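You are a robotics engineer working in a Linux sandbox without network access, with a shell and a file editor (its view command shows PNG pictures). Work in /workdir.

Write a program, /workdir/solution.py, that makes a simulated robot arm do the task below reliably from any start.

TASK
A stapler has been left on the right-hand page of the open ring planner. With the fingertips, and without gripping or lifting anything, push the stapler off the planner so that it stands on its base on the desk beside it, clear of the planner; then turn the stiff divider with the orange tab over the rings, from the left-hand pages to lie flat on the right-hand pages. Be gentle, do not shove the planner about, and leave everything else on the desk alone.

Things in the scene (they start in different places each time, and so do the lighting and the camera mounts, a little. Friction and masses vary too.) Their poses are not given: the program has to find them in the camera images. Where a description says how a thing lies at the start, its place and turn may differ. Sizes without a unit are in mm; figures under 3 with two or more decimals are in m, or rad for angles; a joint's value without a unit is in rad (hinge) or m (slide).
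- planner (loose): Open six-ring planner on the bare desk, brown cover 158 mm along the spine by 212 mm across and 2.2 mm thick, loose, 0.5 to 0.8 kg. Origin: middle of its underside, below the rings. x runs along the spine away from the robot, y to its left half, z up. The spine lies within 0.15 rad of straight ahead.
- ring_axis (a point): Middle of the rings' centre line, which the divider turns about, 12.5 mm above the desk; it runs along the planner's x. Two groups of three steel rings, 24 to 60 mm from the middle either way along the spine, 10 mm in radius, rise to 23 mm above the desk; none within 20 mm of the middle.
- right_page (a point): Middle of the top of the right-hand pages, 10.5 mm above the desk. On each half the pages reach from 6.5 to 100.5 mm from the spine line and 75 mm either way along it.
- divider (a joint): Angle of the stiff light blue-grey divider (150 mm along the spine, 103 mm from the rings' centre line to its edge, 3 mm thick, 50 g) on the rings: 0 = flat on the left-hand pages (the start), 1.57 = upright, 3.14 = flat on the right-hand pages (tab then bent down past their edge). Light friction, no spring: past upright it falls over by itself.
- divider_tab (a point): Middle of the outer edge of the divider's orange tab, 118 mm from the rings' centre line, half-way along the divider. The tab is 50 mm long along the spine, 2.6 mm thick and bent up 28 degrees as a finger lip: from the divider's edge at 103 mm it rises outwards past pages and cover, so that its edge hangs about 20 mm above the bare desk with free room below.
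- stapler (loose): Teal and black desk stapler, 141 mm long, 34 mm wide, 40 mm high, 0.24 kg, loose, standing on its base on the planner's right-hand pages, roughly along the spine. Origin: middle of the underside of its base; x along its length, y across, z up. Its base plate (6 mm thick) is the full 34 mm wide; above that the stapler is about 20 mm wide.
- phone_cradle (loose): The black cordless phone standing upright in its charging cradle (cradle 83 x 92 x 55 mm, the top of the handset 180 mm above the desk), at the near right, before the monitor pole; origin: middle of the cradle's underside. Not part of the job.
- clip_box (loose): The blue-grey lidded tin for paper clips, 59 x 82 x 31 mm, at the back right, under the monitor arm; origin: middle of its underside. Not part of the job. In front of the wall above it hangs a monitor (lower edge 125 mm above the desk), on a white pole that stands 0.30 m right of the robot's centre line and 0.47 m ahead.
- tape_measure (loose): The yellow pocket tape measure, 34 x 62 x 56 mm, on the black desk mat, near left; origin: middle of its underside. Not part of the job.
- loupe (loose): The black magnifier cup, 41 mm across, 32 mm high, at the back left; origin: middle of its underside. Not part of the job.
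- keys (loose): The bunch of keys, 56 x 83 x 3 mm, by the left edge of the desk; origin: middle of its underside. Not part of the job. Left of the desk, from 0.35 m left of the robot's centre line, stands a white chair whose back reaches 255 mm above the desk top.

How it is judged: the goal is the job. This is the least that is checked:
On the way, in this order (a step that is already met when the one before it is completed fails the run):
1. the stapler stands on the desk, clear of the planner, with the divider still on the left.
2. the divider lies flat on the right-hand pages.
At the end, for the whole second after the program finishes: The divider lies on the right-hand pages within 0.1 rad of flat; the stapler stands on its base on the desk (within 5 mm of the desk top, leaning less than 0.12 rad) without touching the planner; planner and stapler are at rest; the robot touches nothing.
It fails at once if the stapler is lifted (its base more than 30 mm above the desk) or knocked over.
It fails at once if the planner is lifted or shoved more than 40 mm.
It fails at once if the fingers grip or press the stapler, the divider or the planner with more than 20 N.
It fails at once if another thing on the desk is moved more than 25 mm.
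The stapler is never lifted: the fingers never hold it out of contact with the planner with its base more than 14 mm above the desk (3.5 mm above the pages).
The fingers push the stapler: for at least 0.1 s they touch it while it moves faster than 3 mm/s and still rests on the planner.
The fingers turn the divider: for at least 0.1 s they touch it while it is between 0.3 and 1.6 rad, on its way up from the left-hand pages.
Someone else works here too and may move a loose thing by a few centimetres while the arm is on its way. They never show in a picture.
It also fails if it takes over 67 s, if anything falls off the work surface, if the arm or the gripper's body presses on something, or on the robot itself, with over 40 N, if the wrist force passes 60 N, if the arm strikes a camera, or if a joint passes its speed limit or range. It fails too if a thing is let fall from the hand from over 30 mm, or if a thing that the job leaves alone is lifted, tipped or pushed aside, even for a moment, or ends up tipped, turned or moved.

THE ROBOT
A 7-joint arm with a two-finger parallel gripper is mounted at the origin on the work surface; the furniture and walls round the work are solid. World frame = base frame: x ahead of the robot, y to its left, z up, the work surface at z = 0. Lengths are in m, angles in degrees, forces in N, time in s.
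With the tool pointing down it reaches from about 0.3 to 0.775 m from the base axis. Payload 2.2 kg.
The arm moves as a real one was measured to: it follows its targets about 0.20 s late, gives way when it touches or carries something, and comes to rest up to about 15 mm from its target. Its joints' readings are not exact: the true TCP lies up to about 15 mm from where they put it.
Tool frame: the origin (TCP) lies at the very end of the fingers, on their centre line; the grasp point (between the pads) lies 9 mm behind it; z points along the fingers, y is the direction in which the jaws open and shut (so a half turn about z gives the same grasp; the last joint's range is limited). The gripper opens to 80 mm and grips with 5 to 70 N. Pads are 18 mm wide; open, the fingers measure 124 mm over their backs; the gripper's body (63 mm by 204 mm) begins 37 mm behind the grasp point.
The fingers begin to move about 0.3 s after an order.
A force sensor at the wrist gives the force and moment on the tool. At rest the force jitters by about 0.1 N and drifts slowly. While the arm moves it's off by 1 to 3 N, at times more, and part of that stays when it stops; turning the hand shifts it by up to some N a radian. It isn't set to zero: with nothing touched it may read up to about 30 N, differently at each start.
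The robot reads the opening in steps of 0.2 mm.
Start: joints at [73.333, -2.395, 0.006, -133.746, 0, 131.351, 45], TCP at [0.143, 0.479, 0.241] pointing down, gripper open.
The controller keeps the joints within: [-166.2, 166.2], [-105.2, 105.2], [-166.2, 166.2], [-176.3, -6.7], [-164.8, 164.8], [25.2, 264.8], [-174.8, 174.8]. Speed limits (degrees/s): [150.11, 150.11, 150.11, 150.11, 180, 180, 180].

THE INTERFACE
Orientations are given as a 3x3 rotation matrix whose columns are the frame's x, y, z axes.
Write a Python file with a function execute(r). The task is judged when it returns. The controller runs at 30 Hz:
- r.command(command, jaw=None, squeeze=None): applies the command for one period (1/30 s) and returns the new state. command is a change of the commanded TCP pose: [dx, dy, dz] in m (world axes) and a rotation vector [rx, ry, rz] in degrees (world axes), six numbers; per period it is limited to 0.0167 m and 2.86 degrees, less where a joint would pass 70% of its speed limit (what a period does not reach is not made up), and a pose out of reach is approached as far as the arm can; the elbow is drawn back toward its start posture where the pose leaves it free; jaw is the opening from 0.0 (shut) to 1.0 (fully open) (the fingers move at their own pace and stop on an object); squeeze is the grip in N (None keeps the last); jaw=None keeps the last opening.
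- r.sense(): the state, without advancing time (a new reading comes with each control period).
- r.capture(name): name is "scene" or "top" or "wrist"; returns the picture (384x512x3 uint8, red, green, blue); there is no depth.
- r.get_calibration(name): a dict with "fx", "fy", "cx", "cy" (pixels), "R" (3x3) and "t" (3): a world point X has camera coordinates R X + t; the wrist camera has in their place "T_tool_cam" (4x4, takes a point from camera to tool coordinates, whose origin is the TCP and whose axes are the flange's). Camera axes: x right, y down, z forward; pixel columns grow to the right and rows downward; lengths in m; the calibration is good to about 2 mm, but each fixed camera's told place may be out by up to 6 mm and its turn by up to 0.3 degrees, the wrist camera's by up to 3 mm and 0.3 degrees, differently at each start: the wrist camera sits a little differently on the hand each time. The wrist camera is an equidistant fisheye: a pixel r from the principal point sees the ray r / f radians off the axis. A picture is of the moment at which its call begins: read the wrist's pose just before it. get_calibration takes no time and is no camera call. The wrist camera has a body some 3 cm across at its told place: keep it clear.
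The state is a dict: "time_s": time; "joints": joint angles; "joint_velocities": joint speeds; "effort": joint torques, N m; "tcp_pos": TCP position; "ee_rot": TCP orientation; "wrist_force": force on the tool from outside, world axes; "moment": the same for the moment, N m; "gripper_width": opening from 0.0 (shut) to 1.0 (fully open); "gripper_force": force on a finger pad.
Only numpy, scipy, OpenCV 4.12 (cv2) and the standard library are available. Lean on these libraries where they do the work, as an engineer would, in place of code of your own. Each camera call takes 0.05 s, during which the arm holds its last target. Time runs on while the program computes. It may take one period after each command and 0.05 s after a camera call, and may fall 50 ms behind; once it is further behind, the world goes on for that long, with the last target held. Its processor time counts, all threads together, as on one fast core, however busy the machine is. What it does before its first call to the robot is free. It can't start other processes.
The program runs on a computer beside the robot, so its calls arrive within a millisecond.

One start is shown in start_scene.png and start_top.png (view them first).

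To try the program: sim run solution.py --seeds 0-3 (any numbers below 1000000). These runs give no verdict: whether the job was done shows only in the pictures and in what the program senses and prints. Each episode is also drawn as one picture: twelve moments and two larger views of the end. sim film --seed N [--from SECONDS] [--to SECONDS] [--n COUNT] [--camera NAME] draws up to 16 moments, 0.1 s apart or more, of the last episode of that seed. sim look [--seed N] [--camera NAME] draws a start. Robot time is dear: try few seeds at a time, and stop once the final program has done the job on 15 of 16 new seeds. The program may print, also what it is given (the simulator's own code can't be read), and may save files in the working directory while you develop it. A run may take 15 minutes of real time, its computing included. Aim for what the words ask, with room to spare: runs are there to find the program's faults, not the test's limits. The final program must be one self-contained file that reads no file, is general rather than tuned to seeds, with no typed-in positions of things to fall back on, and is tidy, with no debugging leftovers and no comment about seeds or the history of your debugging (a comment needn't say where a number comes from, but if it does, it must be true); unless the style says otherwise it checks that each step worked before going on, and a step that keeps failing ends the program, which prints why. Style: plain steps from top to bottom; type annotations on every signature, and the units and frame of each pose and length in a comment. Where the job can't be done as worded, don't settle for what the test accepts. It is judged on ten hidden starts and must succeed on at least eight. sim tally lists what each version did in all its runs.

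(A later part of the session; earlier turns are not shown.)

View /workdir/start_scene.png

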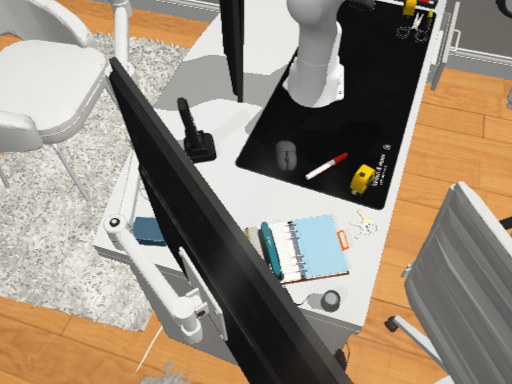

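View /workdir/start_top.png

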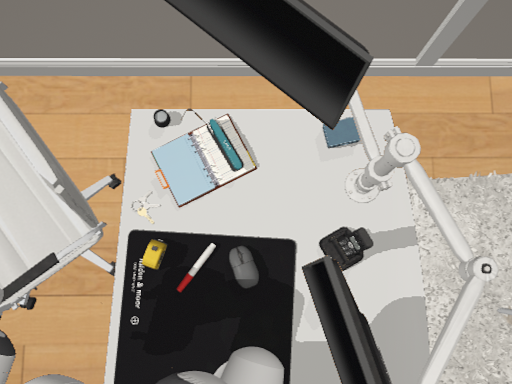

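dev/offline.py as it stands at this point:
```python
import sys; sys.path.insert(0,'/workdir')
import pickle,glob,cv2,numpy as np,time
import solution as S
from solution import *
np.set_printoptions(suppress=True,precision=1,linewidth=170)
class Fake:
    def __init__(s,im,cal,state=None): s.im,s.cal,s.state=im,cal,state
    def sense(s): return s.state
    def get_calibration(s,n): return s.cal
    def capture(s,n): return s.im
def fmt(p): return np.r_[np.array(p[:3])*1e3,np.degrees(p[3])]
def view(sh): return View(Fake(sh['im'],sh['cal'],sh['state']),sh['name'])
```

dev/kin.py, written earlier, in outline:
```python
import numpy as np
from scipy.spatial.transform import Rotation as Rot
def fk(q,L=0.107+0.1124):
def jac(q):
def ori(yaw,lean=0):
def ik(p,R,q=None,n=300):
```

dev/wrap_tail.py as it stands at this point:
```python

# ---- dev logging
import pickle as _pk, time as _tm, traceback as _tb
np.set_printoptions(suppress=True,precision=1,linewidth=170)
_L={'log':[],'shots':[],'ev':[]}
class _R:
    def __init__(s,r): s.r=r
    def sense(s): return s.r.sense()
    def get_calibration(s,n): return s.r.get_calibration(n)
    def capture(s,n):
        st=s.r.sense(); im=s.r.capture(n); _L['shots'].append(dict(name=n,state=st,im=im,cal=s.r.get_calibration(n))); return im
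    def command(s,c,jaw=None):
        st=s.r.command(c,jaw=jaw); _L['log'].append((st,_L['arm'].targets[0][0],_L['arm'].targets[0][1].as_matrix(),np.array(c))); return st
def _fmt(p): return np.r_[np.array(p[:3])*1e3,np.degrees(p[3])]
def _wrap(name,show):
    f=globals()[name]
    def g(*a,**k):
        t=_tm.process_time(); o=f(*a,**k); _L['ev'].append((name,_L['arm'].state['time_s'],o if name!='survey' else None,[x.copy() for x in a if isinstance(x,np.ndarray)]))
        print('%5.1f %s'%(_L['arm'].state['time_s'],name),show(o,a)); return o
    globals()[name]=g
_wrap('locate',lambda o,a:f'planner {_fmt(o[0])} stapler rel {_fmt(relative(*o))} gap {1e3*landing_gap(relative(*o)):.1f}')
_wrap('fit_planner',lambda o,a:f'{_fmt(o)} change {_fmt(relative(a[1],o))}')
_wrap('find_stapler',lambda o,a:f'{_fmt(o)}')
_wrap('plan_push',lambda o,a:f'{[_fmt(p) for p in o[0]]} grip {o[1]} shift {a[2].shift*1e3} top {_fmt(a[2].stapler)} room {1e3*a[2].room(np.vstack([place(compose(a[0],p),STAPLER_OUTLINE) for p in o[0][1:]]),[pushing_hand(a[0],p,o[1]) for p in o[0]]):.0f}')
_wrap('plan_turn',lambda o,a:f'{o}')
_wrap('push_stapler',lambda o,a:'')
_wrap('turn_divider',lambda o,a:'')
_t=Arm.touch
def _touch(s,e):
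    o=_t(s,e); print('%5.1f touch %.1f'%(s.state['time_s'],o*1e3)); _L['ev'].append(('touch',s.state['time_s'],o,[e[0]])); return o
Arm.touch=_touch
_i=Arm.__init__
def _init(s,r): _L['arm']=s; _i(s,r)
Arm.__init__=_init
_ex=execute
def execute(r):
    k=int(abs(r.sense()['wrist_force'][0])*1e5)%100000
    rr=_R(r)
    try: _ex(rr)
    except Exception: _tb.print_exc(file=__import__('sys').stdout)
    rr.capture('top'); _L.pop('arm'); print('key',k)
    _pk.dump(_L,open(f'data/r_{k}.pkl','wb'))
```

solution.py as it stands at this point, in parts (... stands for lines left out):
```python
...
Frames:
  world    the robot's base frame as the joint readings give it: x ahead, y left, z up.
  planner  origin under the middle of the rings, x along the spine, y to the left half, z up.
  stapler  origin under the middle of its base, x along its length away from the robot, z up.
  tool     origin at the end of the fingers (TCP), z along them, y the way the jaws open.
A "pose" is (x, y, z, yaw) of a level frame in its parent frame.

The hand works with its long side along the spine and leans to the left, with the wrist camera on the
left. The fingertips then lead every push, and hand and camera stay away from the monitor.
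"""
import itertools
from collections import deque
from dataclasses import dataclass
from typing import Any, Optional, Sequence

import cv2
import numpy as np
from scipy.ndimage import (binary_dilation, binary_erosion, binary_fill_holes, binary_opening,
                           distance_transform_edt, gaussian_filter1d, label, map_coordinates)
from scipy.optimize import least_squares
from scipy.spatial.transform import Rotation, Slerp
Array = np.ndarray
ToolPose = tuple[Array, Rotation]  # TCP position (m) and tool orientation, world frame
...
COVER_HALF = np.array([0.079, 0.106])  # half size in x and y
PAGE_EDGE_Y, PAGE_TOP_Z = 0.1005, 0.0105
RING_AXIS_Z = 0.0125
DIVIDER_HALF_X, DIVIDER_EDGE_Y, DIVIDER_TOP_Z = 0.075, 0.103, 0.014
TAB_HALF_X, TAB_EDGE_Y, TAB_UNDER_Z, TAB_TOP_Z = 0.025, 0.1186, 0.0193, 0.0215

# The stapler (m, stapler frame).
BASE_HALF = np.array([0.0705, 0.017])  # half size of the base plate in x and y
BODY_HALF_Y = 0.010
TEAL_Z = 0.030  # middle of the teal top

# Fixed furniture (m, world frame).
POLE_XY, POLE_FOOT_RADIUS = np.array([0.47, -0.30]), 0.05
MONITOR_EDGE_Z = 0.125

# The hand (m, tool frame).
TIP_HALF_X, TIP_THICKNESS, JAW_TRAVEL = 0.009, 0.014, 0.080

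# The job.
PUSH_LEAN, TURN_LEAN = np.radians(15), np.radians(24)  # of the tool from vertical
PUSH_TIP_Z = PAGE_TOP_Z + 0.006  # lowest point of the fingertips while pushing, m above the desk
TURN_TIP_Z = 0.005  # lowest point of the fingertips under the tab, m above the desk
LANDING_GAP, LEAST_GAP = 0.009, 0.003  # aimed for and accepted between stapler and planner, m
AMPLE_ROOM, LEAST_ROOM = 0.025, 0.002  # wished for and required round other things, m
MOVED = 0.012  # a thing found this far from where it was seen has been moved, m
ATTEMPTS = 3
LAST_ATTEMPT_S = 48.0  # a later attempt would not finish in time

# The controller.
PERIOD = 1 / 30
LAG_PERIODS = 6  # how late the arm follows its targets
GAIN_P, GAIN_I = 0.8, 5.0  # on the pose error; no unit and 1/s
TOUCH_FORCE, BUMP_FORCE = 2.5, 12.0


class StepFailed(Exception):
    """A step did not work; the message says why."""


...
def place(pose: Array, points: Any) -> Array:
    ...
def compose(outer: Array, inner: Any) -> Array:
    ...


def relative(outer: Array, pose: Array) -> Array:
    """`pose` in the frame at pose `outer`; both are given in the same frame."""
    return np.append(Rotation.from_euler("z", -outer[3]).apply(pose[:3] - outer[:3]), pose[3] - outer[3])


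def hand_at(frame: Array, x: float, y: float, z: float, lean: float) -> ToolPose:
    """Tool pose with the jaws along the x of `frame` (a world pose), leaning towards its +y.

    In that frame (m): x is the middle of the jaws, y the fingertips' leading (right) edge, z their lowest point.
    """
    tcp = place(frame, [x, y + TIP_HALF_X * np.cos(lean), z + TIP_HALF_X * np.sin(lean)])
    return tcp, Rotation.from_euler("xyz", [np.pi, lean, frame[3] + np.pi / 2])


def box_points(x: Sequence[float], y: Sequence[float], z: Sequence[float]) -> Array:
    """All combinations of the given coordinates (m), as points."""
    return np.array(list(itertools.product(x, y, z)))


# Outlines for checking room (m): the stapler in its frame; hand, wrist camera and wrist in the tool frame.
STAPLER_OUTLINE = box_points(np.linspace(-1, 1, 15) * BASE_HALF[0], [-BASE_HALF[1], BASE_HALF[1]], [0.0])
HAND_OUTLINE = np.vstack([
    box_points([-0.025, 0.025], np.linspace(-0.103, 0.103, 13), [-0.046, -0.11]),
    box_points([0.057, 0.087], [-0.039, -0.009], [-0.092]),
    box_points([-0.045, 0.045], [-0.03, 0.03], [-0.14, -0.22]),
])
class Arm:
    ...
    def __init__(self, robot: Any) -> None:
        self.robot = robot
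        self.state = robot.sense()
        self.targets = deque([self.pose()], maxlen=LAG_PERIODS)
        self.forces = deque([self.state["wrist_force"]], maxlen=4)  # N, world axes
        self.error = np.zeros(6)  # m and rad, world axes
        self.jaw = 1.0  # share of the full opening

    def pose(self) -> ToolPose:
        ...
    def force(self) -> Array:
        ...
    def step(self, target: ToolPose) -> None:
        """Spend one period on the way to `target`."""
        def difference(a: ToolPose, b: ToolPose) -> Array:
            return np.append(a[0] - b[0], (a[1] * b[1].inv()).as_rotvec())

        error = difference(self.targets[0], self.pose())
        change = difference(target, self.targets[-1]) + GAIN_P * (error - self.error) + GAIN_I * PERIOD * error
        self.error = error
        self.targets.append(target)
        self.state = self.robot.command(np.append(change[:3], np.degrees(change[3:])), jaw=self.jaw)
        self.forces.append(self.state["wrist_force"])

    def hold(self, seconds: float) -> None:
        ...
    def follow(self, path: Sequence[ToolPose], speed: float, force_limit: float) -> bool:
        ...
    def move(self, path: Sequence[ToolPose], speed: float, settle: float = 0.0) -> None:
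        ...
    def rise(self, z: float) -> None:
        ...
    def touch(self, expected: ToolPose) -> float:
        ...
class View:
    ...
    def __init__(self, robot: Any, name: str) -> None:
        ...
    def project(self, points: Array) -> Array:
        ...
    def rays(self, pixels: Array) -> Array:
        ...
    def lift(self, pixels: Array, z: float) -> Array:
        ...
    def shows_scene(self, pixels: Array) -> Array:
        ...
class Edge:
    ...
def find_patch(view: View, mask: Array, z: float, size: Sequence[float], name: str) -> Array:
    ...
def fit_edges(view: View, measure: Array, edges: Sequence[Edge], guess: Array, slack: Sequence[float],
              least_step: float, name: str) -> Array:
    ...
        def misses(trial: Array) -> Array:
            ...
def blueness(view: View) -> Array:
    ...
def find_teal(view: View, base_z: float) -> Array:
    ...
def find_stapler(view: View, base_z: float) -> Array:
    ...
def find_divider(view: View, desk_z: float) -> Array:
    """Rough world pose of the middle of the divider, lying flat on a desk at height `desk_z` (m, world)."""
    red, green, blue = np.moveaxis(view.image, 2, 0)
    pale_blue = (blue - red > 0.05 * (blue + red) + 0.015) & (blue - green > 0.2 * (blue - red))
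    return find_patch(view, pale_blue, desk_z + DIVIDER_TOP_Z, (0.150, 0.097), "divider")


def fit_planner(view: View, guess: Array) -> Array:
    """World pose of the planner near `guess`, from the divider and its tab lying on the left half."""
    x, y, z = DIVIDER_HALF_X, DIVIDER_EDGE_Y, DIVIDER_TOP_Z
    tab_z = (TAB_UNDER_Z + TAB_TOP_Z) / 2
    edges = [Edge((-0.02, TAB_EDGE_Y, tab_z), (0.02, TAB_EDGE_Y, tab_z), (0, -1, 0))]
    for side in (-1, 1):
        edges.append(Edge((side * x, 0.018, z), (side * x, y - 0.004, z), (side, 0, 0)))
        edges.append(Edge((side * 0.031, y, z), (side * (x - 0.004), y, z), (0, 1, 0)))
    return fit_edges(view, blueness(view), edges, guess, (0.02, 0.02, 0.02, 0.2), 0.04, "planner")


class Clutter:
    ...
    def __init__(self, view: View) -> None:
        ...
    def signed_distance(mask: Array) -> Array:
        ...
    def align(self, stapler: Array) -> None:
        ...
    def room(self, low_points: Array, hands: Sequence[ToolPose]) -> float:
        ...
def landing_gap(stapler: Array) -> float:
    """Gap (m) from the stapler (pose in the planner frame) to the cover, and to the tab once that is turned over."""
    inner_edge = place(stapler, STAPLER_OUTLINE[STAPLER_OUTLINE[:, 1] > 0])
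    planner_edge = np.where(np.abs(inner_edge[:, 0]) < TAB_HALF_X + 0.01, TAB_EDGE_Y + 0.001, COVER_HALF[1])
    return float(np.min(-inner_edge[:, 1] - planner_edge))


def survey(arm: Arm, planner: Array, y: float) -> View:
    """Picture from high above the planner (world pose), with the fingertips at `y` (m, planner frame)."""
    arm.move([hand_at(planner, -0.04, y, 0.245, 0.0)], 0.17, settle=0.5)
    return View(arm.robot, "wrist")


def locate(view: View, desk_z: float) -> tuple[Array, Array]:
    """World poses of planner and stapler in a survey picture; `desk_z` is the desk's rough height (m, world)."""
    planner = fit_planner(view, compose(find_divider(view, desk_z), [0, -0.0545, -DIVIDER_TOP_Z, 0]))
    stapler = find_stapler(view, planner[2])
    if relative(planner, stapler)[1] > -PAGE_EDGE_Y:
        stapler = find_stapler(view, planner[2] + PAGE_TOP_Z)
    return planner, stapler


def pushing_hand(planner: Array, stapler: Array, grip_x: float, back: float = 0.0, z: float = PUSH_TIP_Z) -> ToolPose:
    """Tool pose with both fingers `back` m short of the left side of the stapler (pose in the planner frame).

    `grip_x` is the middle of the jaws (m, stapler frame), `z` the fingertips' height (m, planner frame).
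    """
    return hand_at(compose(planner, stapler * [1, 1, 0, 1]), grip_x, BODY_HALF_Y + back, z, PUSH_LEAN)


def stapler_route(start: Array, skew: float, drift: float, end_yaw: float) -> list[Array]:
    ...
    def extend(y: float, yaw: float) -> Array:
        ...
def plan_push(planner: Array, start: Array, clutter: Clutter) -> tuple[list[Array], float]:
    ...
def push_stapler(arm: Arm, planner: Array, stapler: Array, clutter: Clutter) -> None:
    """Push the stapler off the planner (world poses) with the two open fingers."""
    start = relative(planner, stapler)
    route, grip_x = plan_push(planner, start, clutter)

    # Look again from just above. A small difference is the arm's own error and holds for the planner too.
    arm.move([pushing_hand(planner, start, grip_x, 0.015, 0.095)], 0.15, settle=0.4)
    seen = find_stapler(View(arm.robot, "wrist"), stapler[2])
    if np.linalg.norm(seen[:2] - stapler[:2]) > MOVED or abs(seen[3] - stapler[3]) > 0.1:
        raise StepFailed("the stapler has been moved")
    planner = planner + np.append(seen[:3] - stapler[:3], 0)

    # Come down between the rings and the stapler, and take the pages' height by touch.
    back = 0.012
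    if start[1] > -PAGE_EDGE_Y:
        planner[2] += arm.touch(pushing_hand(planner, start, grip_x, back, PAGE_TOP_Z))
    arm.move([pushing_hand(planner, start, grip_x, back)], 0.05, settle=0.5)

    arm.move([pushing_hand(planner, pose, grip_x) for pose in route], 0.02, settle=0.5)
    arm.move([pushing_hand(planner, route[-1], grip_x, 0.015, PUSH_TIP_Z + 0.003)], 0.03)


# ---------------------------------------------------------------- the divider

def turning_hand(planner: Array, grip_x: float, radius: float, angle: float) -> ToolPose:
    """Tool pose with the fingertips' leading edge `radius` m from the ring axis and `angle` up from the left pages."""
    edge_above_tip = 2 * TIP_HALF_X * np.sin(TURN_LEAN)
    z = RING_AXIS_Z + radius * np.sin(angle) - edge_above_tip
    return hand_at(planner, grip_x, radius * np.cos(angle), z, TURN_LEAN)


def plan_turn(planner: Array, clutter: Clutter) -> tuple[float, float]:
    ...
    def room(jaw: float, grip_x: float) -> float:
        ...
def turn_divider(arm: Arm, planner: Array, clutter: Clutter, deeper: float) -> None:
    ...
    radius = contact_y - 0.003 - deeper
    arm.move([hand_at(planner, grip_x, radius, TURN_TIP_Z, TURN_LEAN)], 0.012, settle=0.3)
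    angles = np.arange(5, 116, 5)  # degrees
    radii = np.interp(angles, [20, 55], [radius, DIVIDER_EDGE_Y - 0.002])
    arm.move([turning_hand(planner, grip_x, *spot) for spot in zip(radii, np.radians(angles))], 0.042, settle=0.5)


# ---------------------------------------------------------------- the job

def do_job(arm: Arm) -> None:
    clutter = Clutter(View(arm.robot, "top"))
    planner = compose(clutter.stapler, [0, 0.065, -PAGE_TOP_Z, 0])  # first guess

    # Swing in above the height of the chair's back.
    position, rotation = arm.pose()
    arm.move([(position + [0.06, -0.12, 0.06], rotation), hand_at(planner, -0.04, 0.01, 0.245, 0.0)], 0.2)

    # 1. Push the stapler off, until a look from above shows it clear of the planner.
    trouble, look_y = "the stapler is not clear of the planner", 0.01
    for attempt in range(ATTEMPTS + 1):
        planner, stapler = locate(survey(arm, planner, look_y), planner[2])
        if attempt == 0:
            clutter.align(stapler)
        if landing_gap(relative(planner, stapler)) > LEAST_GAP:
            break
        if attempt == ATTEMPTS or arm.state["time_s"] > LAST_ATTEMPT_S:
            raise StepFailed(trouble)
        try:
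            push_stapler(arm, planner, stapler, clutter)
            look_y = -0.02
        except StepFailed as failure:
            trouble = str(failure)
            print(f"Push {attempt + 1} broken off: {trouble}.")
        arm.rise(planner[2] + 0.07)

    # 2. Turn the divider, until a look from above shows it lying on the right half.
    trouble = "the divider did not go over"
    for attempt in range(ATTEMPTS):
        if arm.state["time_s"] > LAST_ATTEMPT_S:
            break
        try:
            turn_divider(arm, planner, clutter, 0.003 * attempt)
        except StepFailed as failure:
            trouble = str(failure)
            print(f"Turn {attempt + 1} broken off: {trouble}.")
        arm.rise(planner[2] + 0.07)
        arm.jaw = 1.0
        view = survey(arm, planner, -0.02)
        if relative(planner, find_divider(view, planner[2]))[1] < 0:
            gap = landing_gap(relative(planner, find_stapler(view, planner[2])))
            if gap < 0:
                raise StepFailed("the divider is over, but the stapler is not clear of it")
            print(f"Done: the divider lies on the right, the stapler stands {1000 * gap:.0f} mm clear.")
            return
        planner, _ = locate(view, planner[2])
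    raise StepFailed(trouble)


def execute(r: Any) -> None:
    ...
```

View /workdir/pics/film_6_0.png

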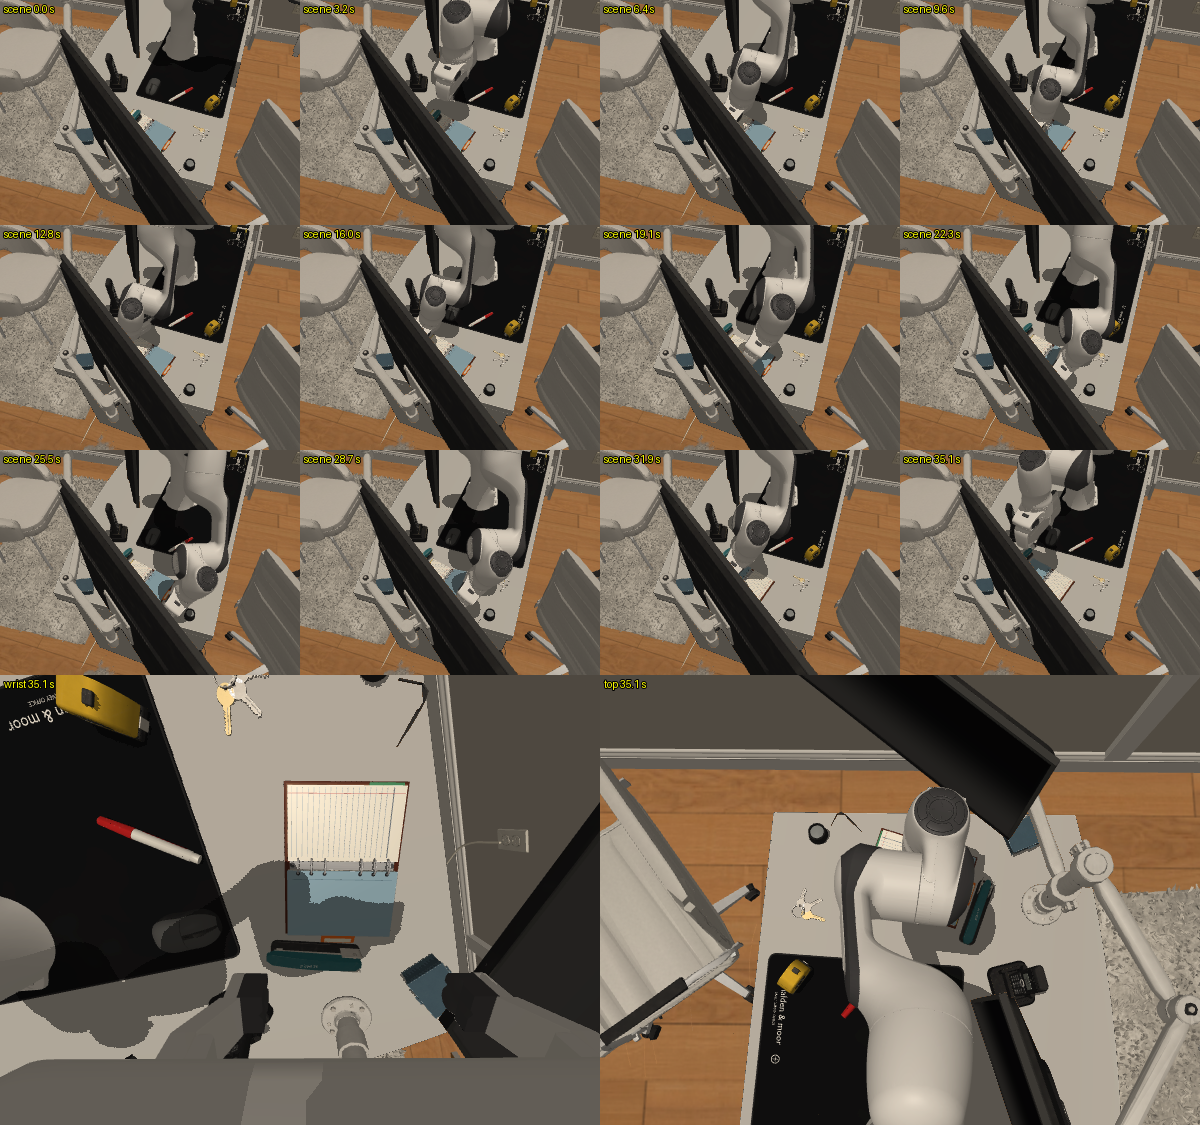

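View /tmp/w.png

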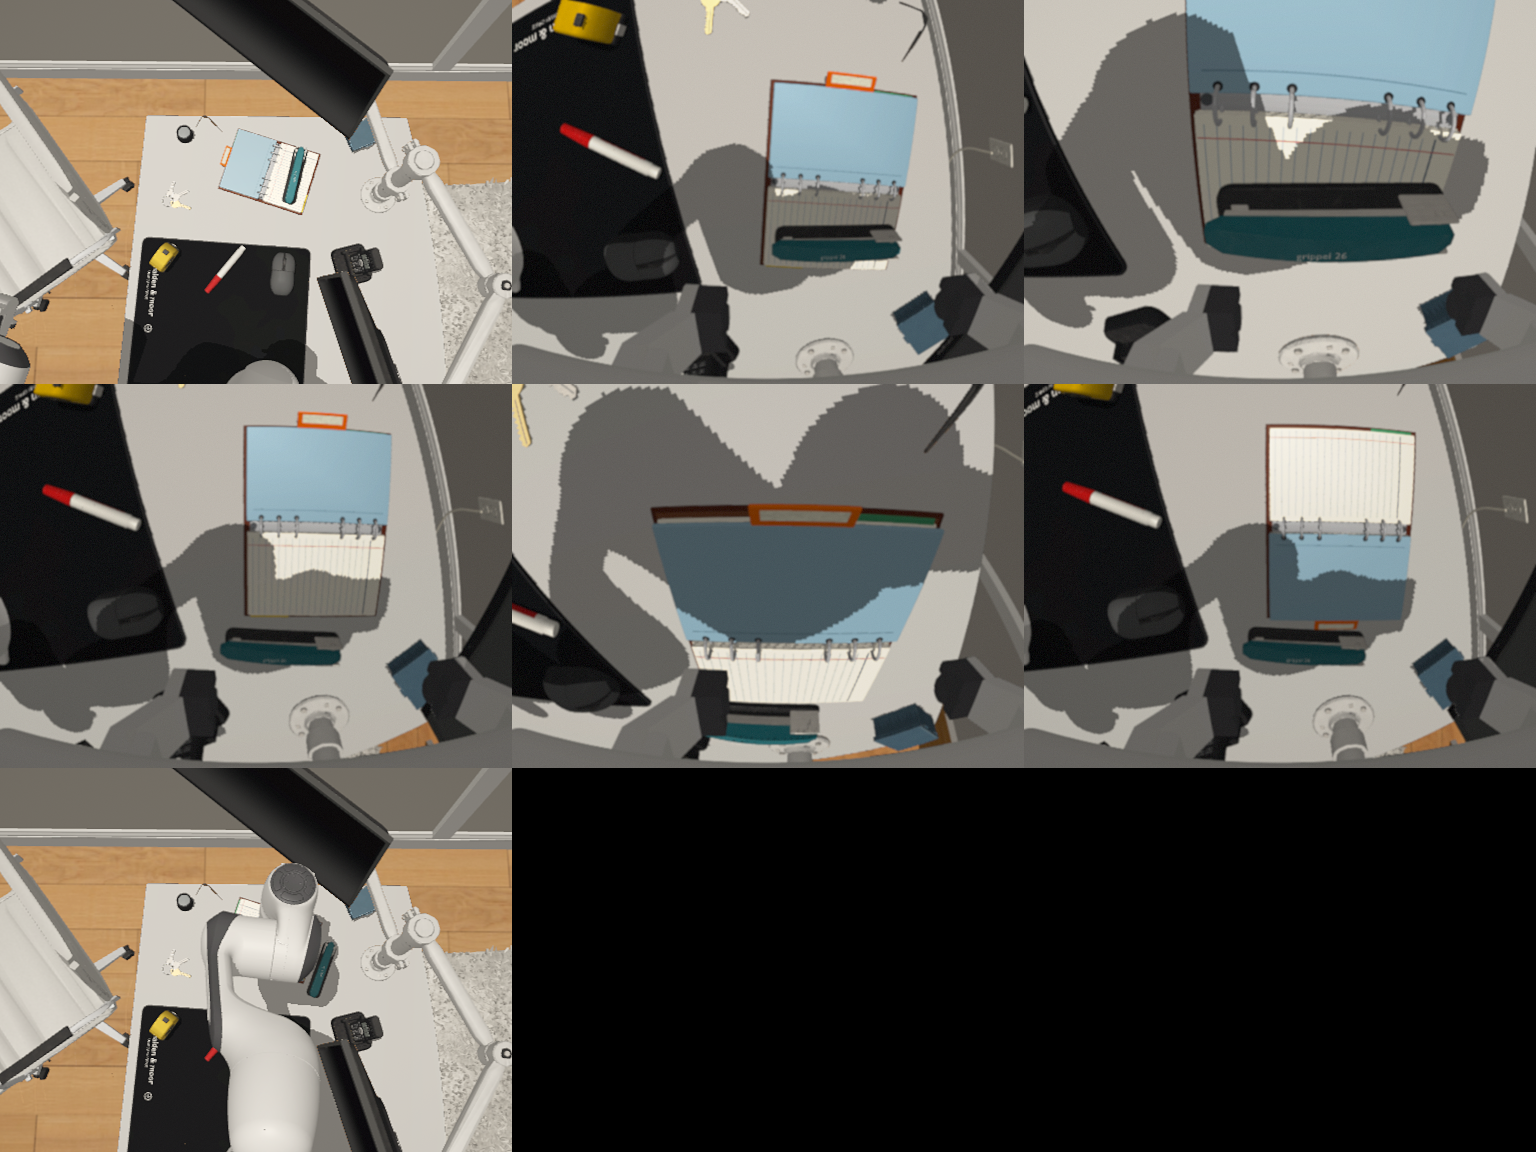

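```bash
cd /workdir; sim film --seed 0 --from 11.6 --to 14.6 --n 12 --camera wrist
```

```text
picture: /workdir/pics/part_0_0.png
```

View /workdir/pics/part_0_0.png

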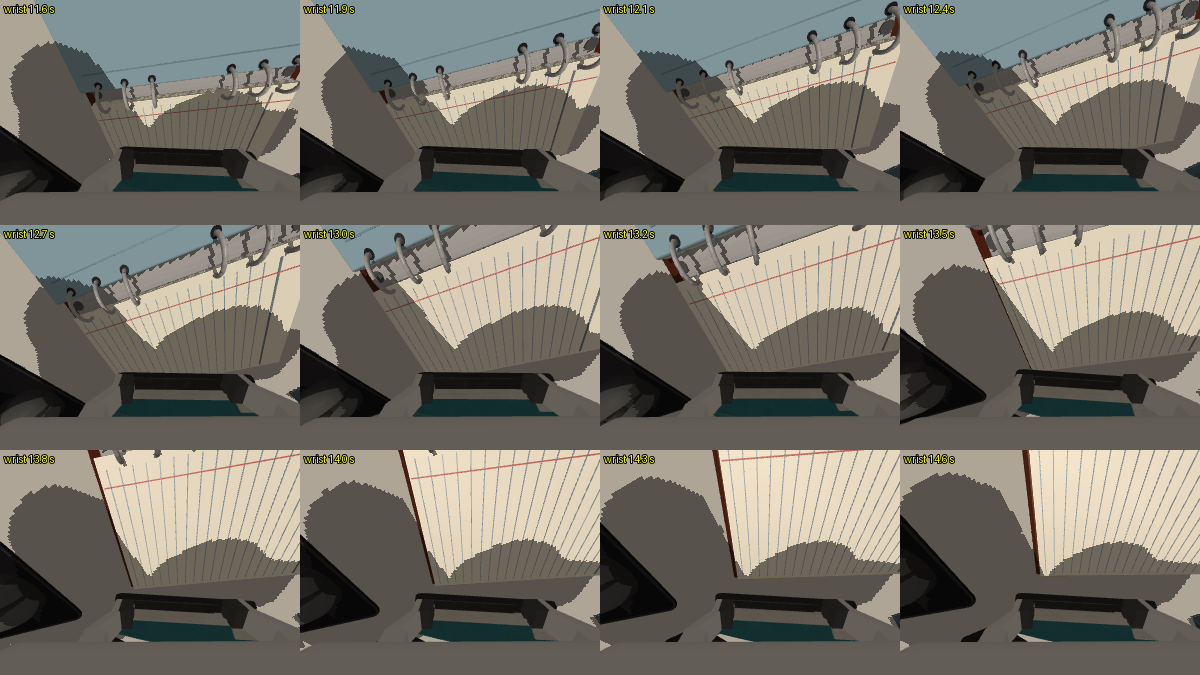

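```bash
cd /workdir; cat > dev/chair.py <<'E'
from offline import *
from kin import fk,ik,jac,Q0
d=pickle.load(open('data/p0_68727.pkl','rb'));v=View(Fake(d['top'],d['c_top']),'top');s=View(Fake(d['scene'],d['c_scene']),'scene')
print(v.lift(np.array([[72,188.],[40,140],[4,78],[60,182],[12,120]]),0.255)*1e3)
print(s.lift(np.array([[460,172.],[511,226],[511,238],[465,171]]),0.255)*1e3)
# chair back as a vertical sheet of points
top=np.linspace([0.44,0.36],[0.66,0.48],30);C=np.array([[x,y,z] for x,y in top for z in np.linspace(0,0.25,15)])
def seg(a,b,r):
    P=np.linspace(a,b,10);return np.min(np.linalg.norm(P[:,None]-C,axis=2))-r
for pl in [(.5,.10,0),(.45,.10,0),(.55,.10,0),(.48,.09,25),(.53,.1,10),(.5,.105,-19),(.46,.06,0),(.52,.12,0)]:
  for lean in (24,18):
    S.TURN_LEAN=np.radians(lean);P=np.array([pl[0],pl[1],0,np.radians(pl[2])]);out=[]
    for gx in (0,.047):
      for it in (12,300):
        p,R=hand_at(P,gx,0.137,0.035,S.TURN_LEAN)
        q=ik(p,R,np.radians([25,30,-5,-120,-10,135,-20]),it);T,Ts=fk(q);w=Ts[4][:3,3];a6=Ts[5][:3,2];j7=Ts[6][:3,3];z=T[:3,2];el=Ts[3][:3,3];fa=(el-w)/np.linalg.norm(el-w)
        out.append([seg(j7-0.05*z,j7+0.1*z,0.047),seg(w-0.075*a6,w-0.075*a6+0.15*fa,0.055),seg(w,j7,0.05)])
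    print(pl,lean,(np.array(out)*1e3).round().tolist())
E
cd dev; python3 -c "
import os;os.chdir('/workdir');import sys;sys.path.insert(0,'dev');exec(open('dev/chair.py').read())"
```

```text
[[443.8 357.7 255. ]
 [540.2 426.6 255. ]
 [669.1 508.  255. ]
 [455.7 381.8 255. ]
 [581.1 485.2 255. ]]
[[435.4 361.8 255. ]
 [532.6 445.6 255. ]
 [557.1 444.5 255. ]
 [430.5 370.5 255. ]]
(0.5, 0.1, 0) 24 [[-1.0, 11.0, 3.0], [-3.0, 11.0, 2.0], [19.0, -22.0, 25.0], [18.0, -24.0, 24.0]]
(0.5, 0.1, 0) 18 [[21.0, 21.0, 21.0], [19.0, 20.0, 20.0], [42.0, -9.0, 43.0], [41.0, -10.0, 42.0]]
(0.45, 0.1, 0) 24 [[-23.0, 57.0, -20.0], [-25.0, 58.0, -22.0], [-3.0, 14.0, 2.0], [-4.0, 13.0, 0.0]]
(0.45, 0.1, 0) 18 [[-1.0, 65.0, -0.0], [-3.0, 65.0, -2.0], [20.0, 23.0, 20.0], [18.0, 22.0, 18.0]]
(0.55, 0.1, 0) 24 [[21.0, -23.0, 27.0], [19.0, -25.0, 25.0], [41.0, -17.0, 49.0], [40.0, -18.0, 48.0]]
(0.55, 0.1, 0) 18 [[43.0, -10.0, 45.0], [42.0, -11.0, 44.0], [65.0, -3.0, 67.0], [64.0, -4.0, 66.0]]
(0.48, 0.09, 25) 24 [[33.0, 140.0, 32.0], [34.0, 141.0, 33.0], [-9.0, 92.0, -8.0], [-10.0, 93.0, -8.0]]
(0.48, 0.09, 25) 18 [[42.0, 141.0, 41.0], [43.0, 142.0, 42.0], [8.0, 93.0, 8.0], [7.0, 93.0, 7.0]]
(0.53, 0.1, 10) 24 [[-4.0, 27.0, 1.0], [-6.0, 26.0, -0.0], [9.0, -15.0, 16.0], [8.0, -16.0, 15.0]]
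(0.53, 0.1, 10) 18 [[20.0, 33.0, 21.0], [18.0, 32.0, 19.0], [34.0, -4.0, 35.0], [33.0, -5.0, 34.0]]
(0.5, 0.105, -19) 24 [[42.0, -27.0, 46.0], [41.0, -28.0, 45.0], [74.0, 1.0, 80.0], [74.0, 1.0, 79.0]]
(0.5, 0.105, -19) 18 [[60.0, -15.0, 60.0], [59.0, -16.0, 59.0], [93.0, 13.0, 93.0], [92.0, 12.0, 93.0]]
(0.46, 0.06, 0) 24 [[14.0, 68.0, 20.0], [12.0, 68.0, 19.0], [34.0, 32.0, 41.0], [33.0, 32.0, 40.0]]
(0.46, 0.06, 0) 18 [[38.0, 78.0, 40.0], [37.0, 78.0, 39.0], [57.0, 44.0, 59.0], [56.0, 43.0, 58.0]]
(0.52, 0.12, 0) 24 [[-8.0, -16.0, -4.0], [-10.0, -16.0, -6.0], [12.0, -40.0, 18.0], [10.0, -42.0, 16.0]]
(0.52, 0.12, 0) 18 [[13.0, -8.0, 13.0], [11.0, -9.0, 12.0], [34.0, -28.0, 35.0], [33.0, -29.0, 34.0]]
```

```bash
cd /workdir; python3 - <<'E'
s=open('solution.py').read()
def rep(a,b,n=1):
    global s
    assert s.count(a)>=1,a
    s=s.replace(a,b)
rep('''The hand works with its long side along the spine and leans to the left, with the wrist camera on the
left. The fingertips then lead every push, and hand and camera stay away from the monitor.
''','''The jaws stay wide open throughout. The stapler is pushed with both fingertips, jaws along the spine. The
tab is hooked with the left fingertip, jaws across the spine, which keeps the wrist away from the chair.
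''')
rep("TIP_HALF_X, TIP_THICKNESS, JAW_TRAVEL = 0.009, 0.014, 0.080","TIP_HALF_X, TIP_THICKNESS, JAW_HALF_OPENING = 0.009, 0.014, 0.040")
rep('''PUSH_LEAN, TURN_LEAN = np.radians(15), np.radians(24)  # of the tool from vertical
PUSH_TIP_Z = PAGE_TOP_Z + 0.006  # lowest point of the fingertips while pushing, m above the desk
TURN_TIP_Z = 0.005  # lowest point of the fingertips under the tab, m above the desk
''','''LEAN = np.radians(15)  # of the tool to the left, so that the fingertips lead
PUSH_TIP_Z, CROSSING_TIP_Z = 0.016, 0.021  # fingertips when pushing, and at the pages' edge, m above the desk
HOOK_TIP_Z = 0.0055  # fingertip under the tab, m above the desk
''')
rep("MOVED = 0.012","MOVED = 0.018")
rep("POLE_FOOT_RADIUS = np.array([0.47, -0.30]), 0.05","POLE_FOOT_RADIUS = np.array([0.47, -0.30]), 0.042")
rep("TOUCH_FORCE, BUMP_FORCE = 2.5, 12.0","TAB_FORCE, TOUCH_FORCE, BUMP_FORCE = 1.2, 2.5, 10.0  # changes of the wrist force that stop a move, N")
rep("def hand_at(","def jaws_along(");rep("hand_at(","jaws_along(")
rep('''def box_points(''','''def jaws_across(frame: Array, x: float, y: float, z: float, lean: float) -> ToolPose:
    """Tool pose with the jaws along the y of `frame` (a world pose), leaning towards its +y.

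    In that frame (m): x and y are the inner edge of the left fingertip, z is that fingertip's lowest point.
    """
    tcp = place(frame, [x, y - JAW_HALF_OPENING * np.cos(lean), z + (JAW_HALF_OPENING + TIP_THICKNESS) * np.sin(lean)])
    return tcp, Rotation.from_euler("xz", [np.pi - lean, frame[3]])


def box_points(''')
rep("        self.jaw = 1.0  # share of the full opening\n","")
rep("jaw=self.jaw","jaw=1.0")
rep("z, PUSH_LEAN)","z, LEAN)")
rep('''    arm.move([pushing_hand(planner, pose, grip_x) for pose in route], 0.02, settle=0.5)
''','''    # The end that is still on the pages rears as the other comes down; the fingertips ride up to let it.
    heights = [PUSH_TIP_Z] + [CROSSING_TIP_Z] * (len(route) - 2) + [PUSH_TIP_Z]
    arm.move([pushing_hand(planner, pose, grip_x, 0.0, z) for pose, z in zip(route, heights)], 0.016, settle=0.5)
''')
a=s.index("def survey(");b=s.index("def locate(")
s=s[:a]+'''def look_from(arm: Arm, pose: ToolPose) -> View:
    arm.move([pose], 0.15, settle=0.5)
    return View(arm.robot, "wrist")


'''+s[b:]
rep('''    arm.move([pushing_hand(planner, start, grip_x, 0.015, 0.095)], 0.15, settle=0.4)
    seen = find_stapler(View(arm.robot, "wrist"), stapler[2])
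''','''    seen = find_stapler(look_from(arm, pushing_hand(planner, start, grip_x, 0.015, 0.095)), stapler[2])
''')
a=s.index("def turning_hand(");b=s.index("# ---------------------------------------------------------------- the job")
s=s[:a]+'''def turning_path(planner: Array, x: float, start_y: float) -> list[ToolPose]:
    """Tool poses that swing the left fingertip round the rings from under the tab at `x`, `start_y` (m, planner frame).

    The tab's edge first rides on the finger's pad. As the divider rises the fingertip works in to its underside.
    """
    degrees = np.arange(2, 111, 4)  # up from the left-hand pages
    radii = np.interp(degrees, [2, 14, 30, 60], [start_y - 0.001, start_y - 0.0035, start_y - 0.007, 0.101])  # m
    leans = np.interp(degrees, [14, 100], [LEAN, np.radians(35)])
    return [jaws_across(planner, x, radius * np.cos(angle),
                        RING_AXIS_Z + radius * np.sin(angle) - TIP_THICKNESS * np.sin(lean), lean)
            for radius, angle, lean in zip(radii, np.radians(degrees), leans)]


def plan_turn(planner: Array, clutter: Clutter) -> float:
    """The place along the tab (m, planner frame) that leaves the hand most room."""
    def room(x: float) -> float:
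        tip = place(planner, box_points([x - TIP_HALF_X, x + TIP_HALF_X], [0.125, 0.14], [0.0]))
        return clutter.room(tip, [jaws_across(planner, x, 0.125, 0.0, LEAN)] + turning_path(planner, x, TAB_EDGE_Y))

    best = max((0.0, -0.007, 0.007, -0.014, 0.014), key=lambda x: min(room(x), AMPLE_ROOM))
    if room(best) < LEAST_ROOM:
        raise StepFailed("there is no room for the hand beside the tab")
    return best


def turn_divider(arm: Arm, planner: Array, clutter: Clutter, deeper: float) -> None:
    """Hook the tab with a fingertip and carry the divider past upright; `deeper` (m) is extra reach under the tab."""
    x = plan_turn(planner, clutter)

    # Look again from just above, then take the divider's height by touch.
    rough = compose(planner, [0, 0, 0, 0])
    planner = find_planner(look_from(arm, jaws_across(rough, -0.03, 0.085, 0.095, LEAN)), rough[2])
    if np.linalg.norm(planner[:2] - rough[:2]) > MOVED:
        raise StepFailed("the planner has been moved")
    planner[2] += arm.touch(jaws_across(planner, x, 0.075, DIVIDER_TOP_Z, LEAN))

    # Step over the tab and slide down beside it along the finger's slant.
    contact_y = TAB_EDGE_Y - (TAB_UNDER_Z - HOOK_TIP_Z - TIP_THICKNESS * np.sin(LEAN)) * np.tan(LEAN)
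    outside_y = contact_y + 0.009
    arm.move([jaws_across(planner, x, 0.080, 0.036, LEAN),
              jaws_across(planner, x, outside_y + 0.03 * np.tan(LEAN), HOOK_TIP_Z + 0.03, LEAN)], 0.06, settle=0.3)
    arm.move([jaws_across(planner, x, outside_y, HOOK_TIP_Z + 0.003, LEAN)], 0.025, settle=0.3)

    # Creep in until the pad meets the tab's edge, then swing round the rings.
    arm.move([jaws_across(planner, x, contact_y + 0.004, HOOK_TIP_Z, LEAN)], 0.008, settle=0.3)
    arm.follow([jaws_across(planner, x, contact_y - 0.004, HOOK_TIP_Z, LEAN)], 0.005, TAB_FORCE)
    reached_y = relative(planner, np.append(arm.targets[-1][0], 0))[1] + JAW_HALF_OPENING * np.cos(LEAN)
    arm.move(turning_path(planner, x, reached_y - deeper), 0.04, settle=0.6)


'''+s[b:]
rep('''    rough = compose(planner, [0, 0, 0, 0])
''','''    rough = planner
''')
rep('''def fit_planner(view: View, guess: Array) -> Array:
    """World pose of the planner near `guess`, from the divider and its tab lying on the left half."""
''','''def find_planner(view: View, desk_z: float) -> Array:
    """World pose of the planner from the divider on its left half; `desk_z` is the desk's rough height (m, world)."""
    guess = compose(find_divider(view, desk_z), [0, -0.0545, -DIVIDER_TOP_Z, 0])
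''')
rep("    planner = fit_planner(view, compose(find_divider(view, desk_z), [0, -0.0545, -DIVIDER_TOP_Z, 0]))\n","    planner = find_planner(view, desk_z)\n")
rep("locate(survey(arm, planner, look_y), planner[2])","locate(look_from(arm, jaws_along(planner, -0.04, look_y, 0.245, 0.0)), planner[2])")
rep('''        arm.jaw = 1.0
        view = survey(arm, planner, -0.02)
''','''        view = look_from(arm, jaws_across(planner, -0.02, 0.05, 0.22, 0.0))
''')
rep("        planner, _ = locate(view, planner[2])\n","        planner = find_planner(view, planner[2])\n")
rep("0.003 * attempt","0.002 * attempt")
open('solution.py','w').write(s)
s=open('dev/wrap_tail.py').read()
rep("_wrap('fit_planner',lambda o,a:f'{_fmt(o)} change {_fmt(relative(a[1],o))}')","_wrap('find_planner',lambda o,a:f'{_fmt(o)}')\n_wrap('turning_path',lambda o,a:None if a[2]==TAB_EDGE_Y else f'reached {a[2]*1e3:.1f}')")
rep("        print('%5.1f %s'%(_L['arm'].state['time_s'],name),show(o,a)); return o","        m=show(o,a)\n        if m is not None: print('%5.1f %s'%(_L['arm'].state['time_s'],name),m)\n        return o")
rep("o if name!='survey' else None","o if name!='turning_path' else None")
rep("_wrap('find_stapler',lambda o,a:f'{_fmt(o)}')","_wrap('find_stapler',lambda o,a:f'{_fmt(o)}')")
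rep("[_fmt(p) for p in o[0]]","_fmt(o[0][1]),_fmt(o[0][-1])")
open('dev/wrap_tail.py','w').write(s)
E
cat > dev/chair.py <<'E'
import sys;sys.path.insert(0,'dev')
from offline import *
from kin import fk,ik,jac,Q0
top=np.linspace([0.44,0.36],[0.66,0.49],30);C=np.array([[x,y,z] for x,y in top for z in np.linspace(0,0.255,15)])
def seg(a,b,r):
    P=np.linspace(a,b,10);return np.min(np.linalg.norm(P[:,None]-C,axis=2))-r
for pl in [(.5,.10,0),(.45,.10,0),(.55,.10,0),(.48,.09,25),(.53,.1,10),(.5,.105,-19),(.55,.12,0),(.56,-.05,-40),(.43,-.08,20)]:
    P=np.array([pl[0],pl[1],0,np.radians(pl[2])]);out=[];q=np.radians([25,30,-5,-120,-10,135,70]);qs=[]
    for p,R in [jaws_across(P,0,.133,.035,LEAN),jaws_across(P,0,.125,.005,LEAN)]+turning_path(P,0,.116):
        q=ik(p,R,q,15);T,Ts=fk(q);w=Ts[4][:3,3];a6=Ts[5][:3,2];j7=Ts[6][:3,3];z=T[:3,2];el=Ts[3][:3,3];fa=(el-w)/np.linalg.norm(el-w);qs.append(np.degrees(q))
        out.append([seg(j7-0.05*z,j7+0.1*z,0.047),seg(w-0.075*a6,w-0.075*a6+0.15*fa,0.055),seg(w,j7,0.05)])
    print(pl,(np.array(out).min(0)*1e3).round(),np.array(out).argmin(0),np.min(qs,0).round(),np.max(qs,0).round())
E
python3 dev/chair.py
```

```text
(0.5, 0.1, 0) [75. 46. 75.] [1 1 0] [  50.   20.  -42. -131.  -29.  132.   69.] [  56.   35.  -25. -124.    4.  149.   82.]
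(0.45, 0.1, 0) [60. 84. 60.] [1 1 0] [  53.   11.  -38. -140.  -37.  131.   72.] [  59.   31.  -26. -133.    3.  153.   90.]
(0.55, 0.1, 0) [100.  25.  96.] [0 0 0] [  46.   27.  -41. -122.  -22.  131.   66.] [  53.   40.  -23. -114.    4.  145.   75.]
(0.48, 0.09, 25) [ 86. 133.  85.] [1 2 0] [  52.   12.  -43. -142.  -50.  146.   53.] [  59.   28.  -27. -138.   -5.  164.   76.]
(0.53, 0.1, 10) [79. 50. 78.] [1 1 0] [  48.   23.  -43. -127.  -29.  138.   60.] [  55.   36.  -24. -123.    1.  152.   73.]
(0.5, 0.105, -19) [104.  19.  94.] [1 0 0] [  47.   22.  -40. -127.  -18.  121.   82.] [  55.   39.  -25. -115.    9.  140.   90.]
(0.55, 0.12, 0) [83.  8. 79.] [1 0 0] [  47.   28.  -40. -120.  -21.  129.   68.] [  54.   41.  -23. -112.    4.  143.   76.]
(0.56, -0.05, -40) [315. 162. 269.] [0 1 0] [  30.   33.  -44. -115.   -7.  116.   81.] [  39.   47.  -28. -100.   14.  132.   85.]
(0.43, -0.08, 20) [250. 254. 253.] [0 3 0] [  45.   16.  -83. -157.  -25.  168.   32.] [  84.   33.  -38. -153.   -4.  178.   56.]
```

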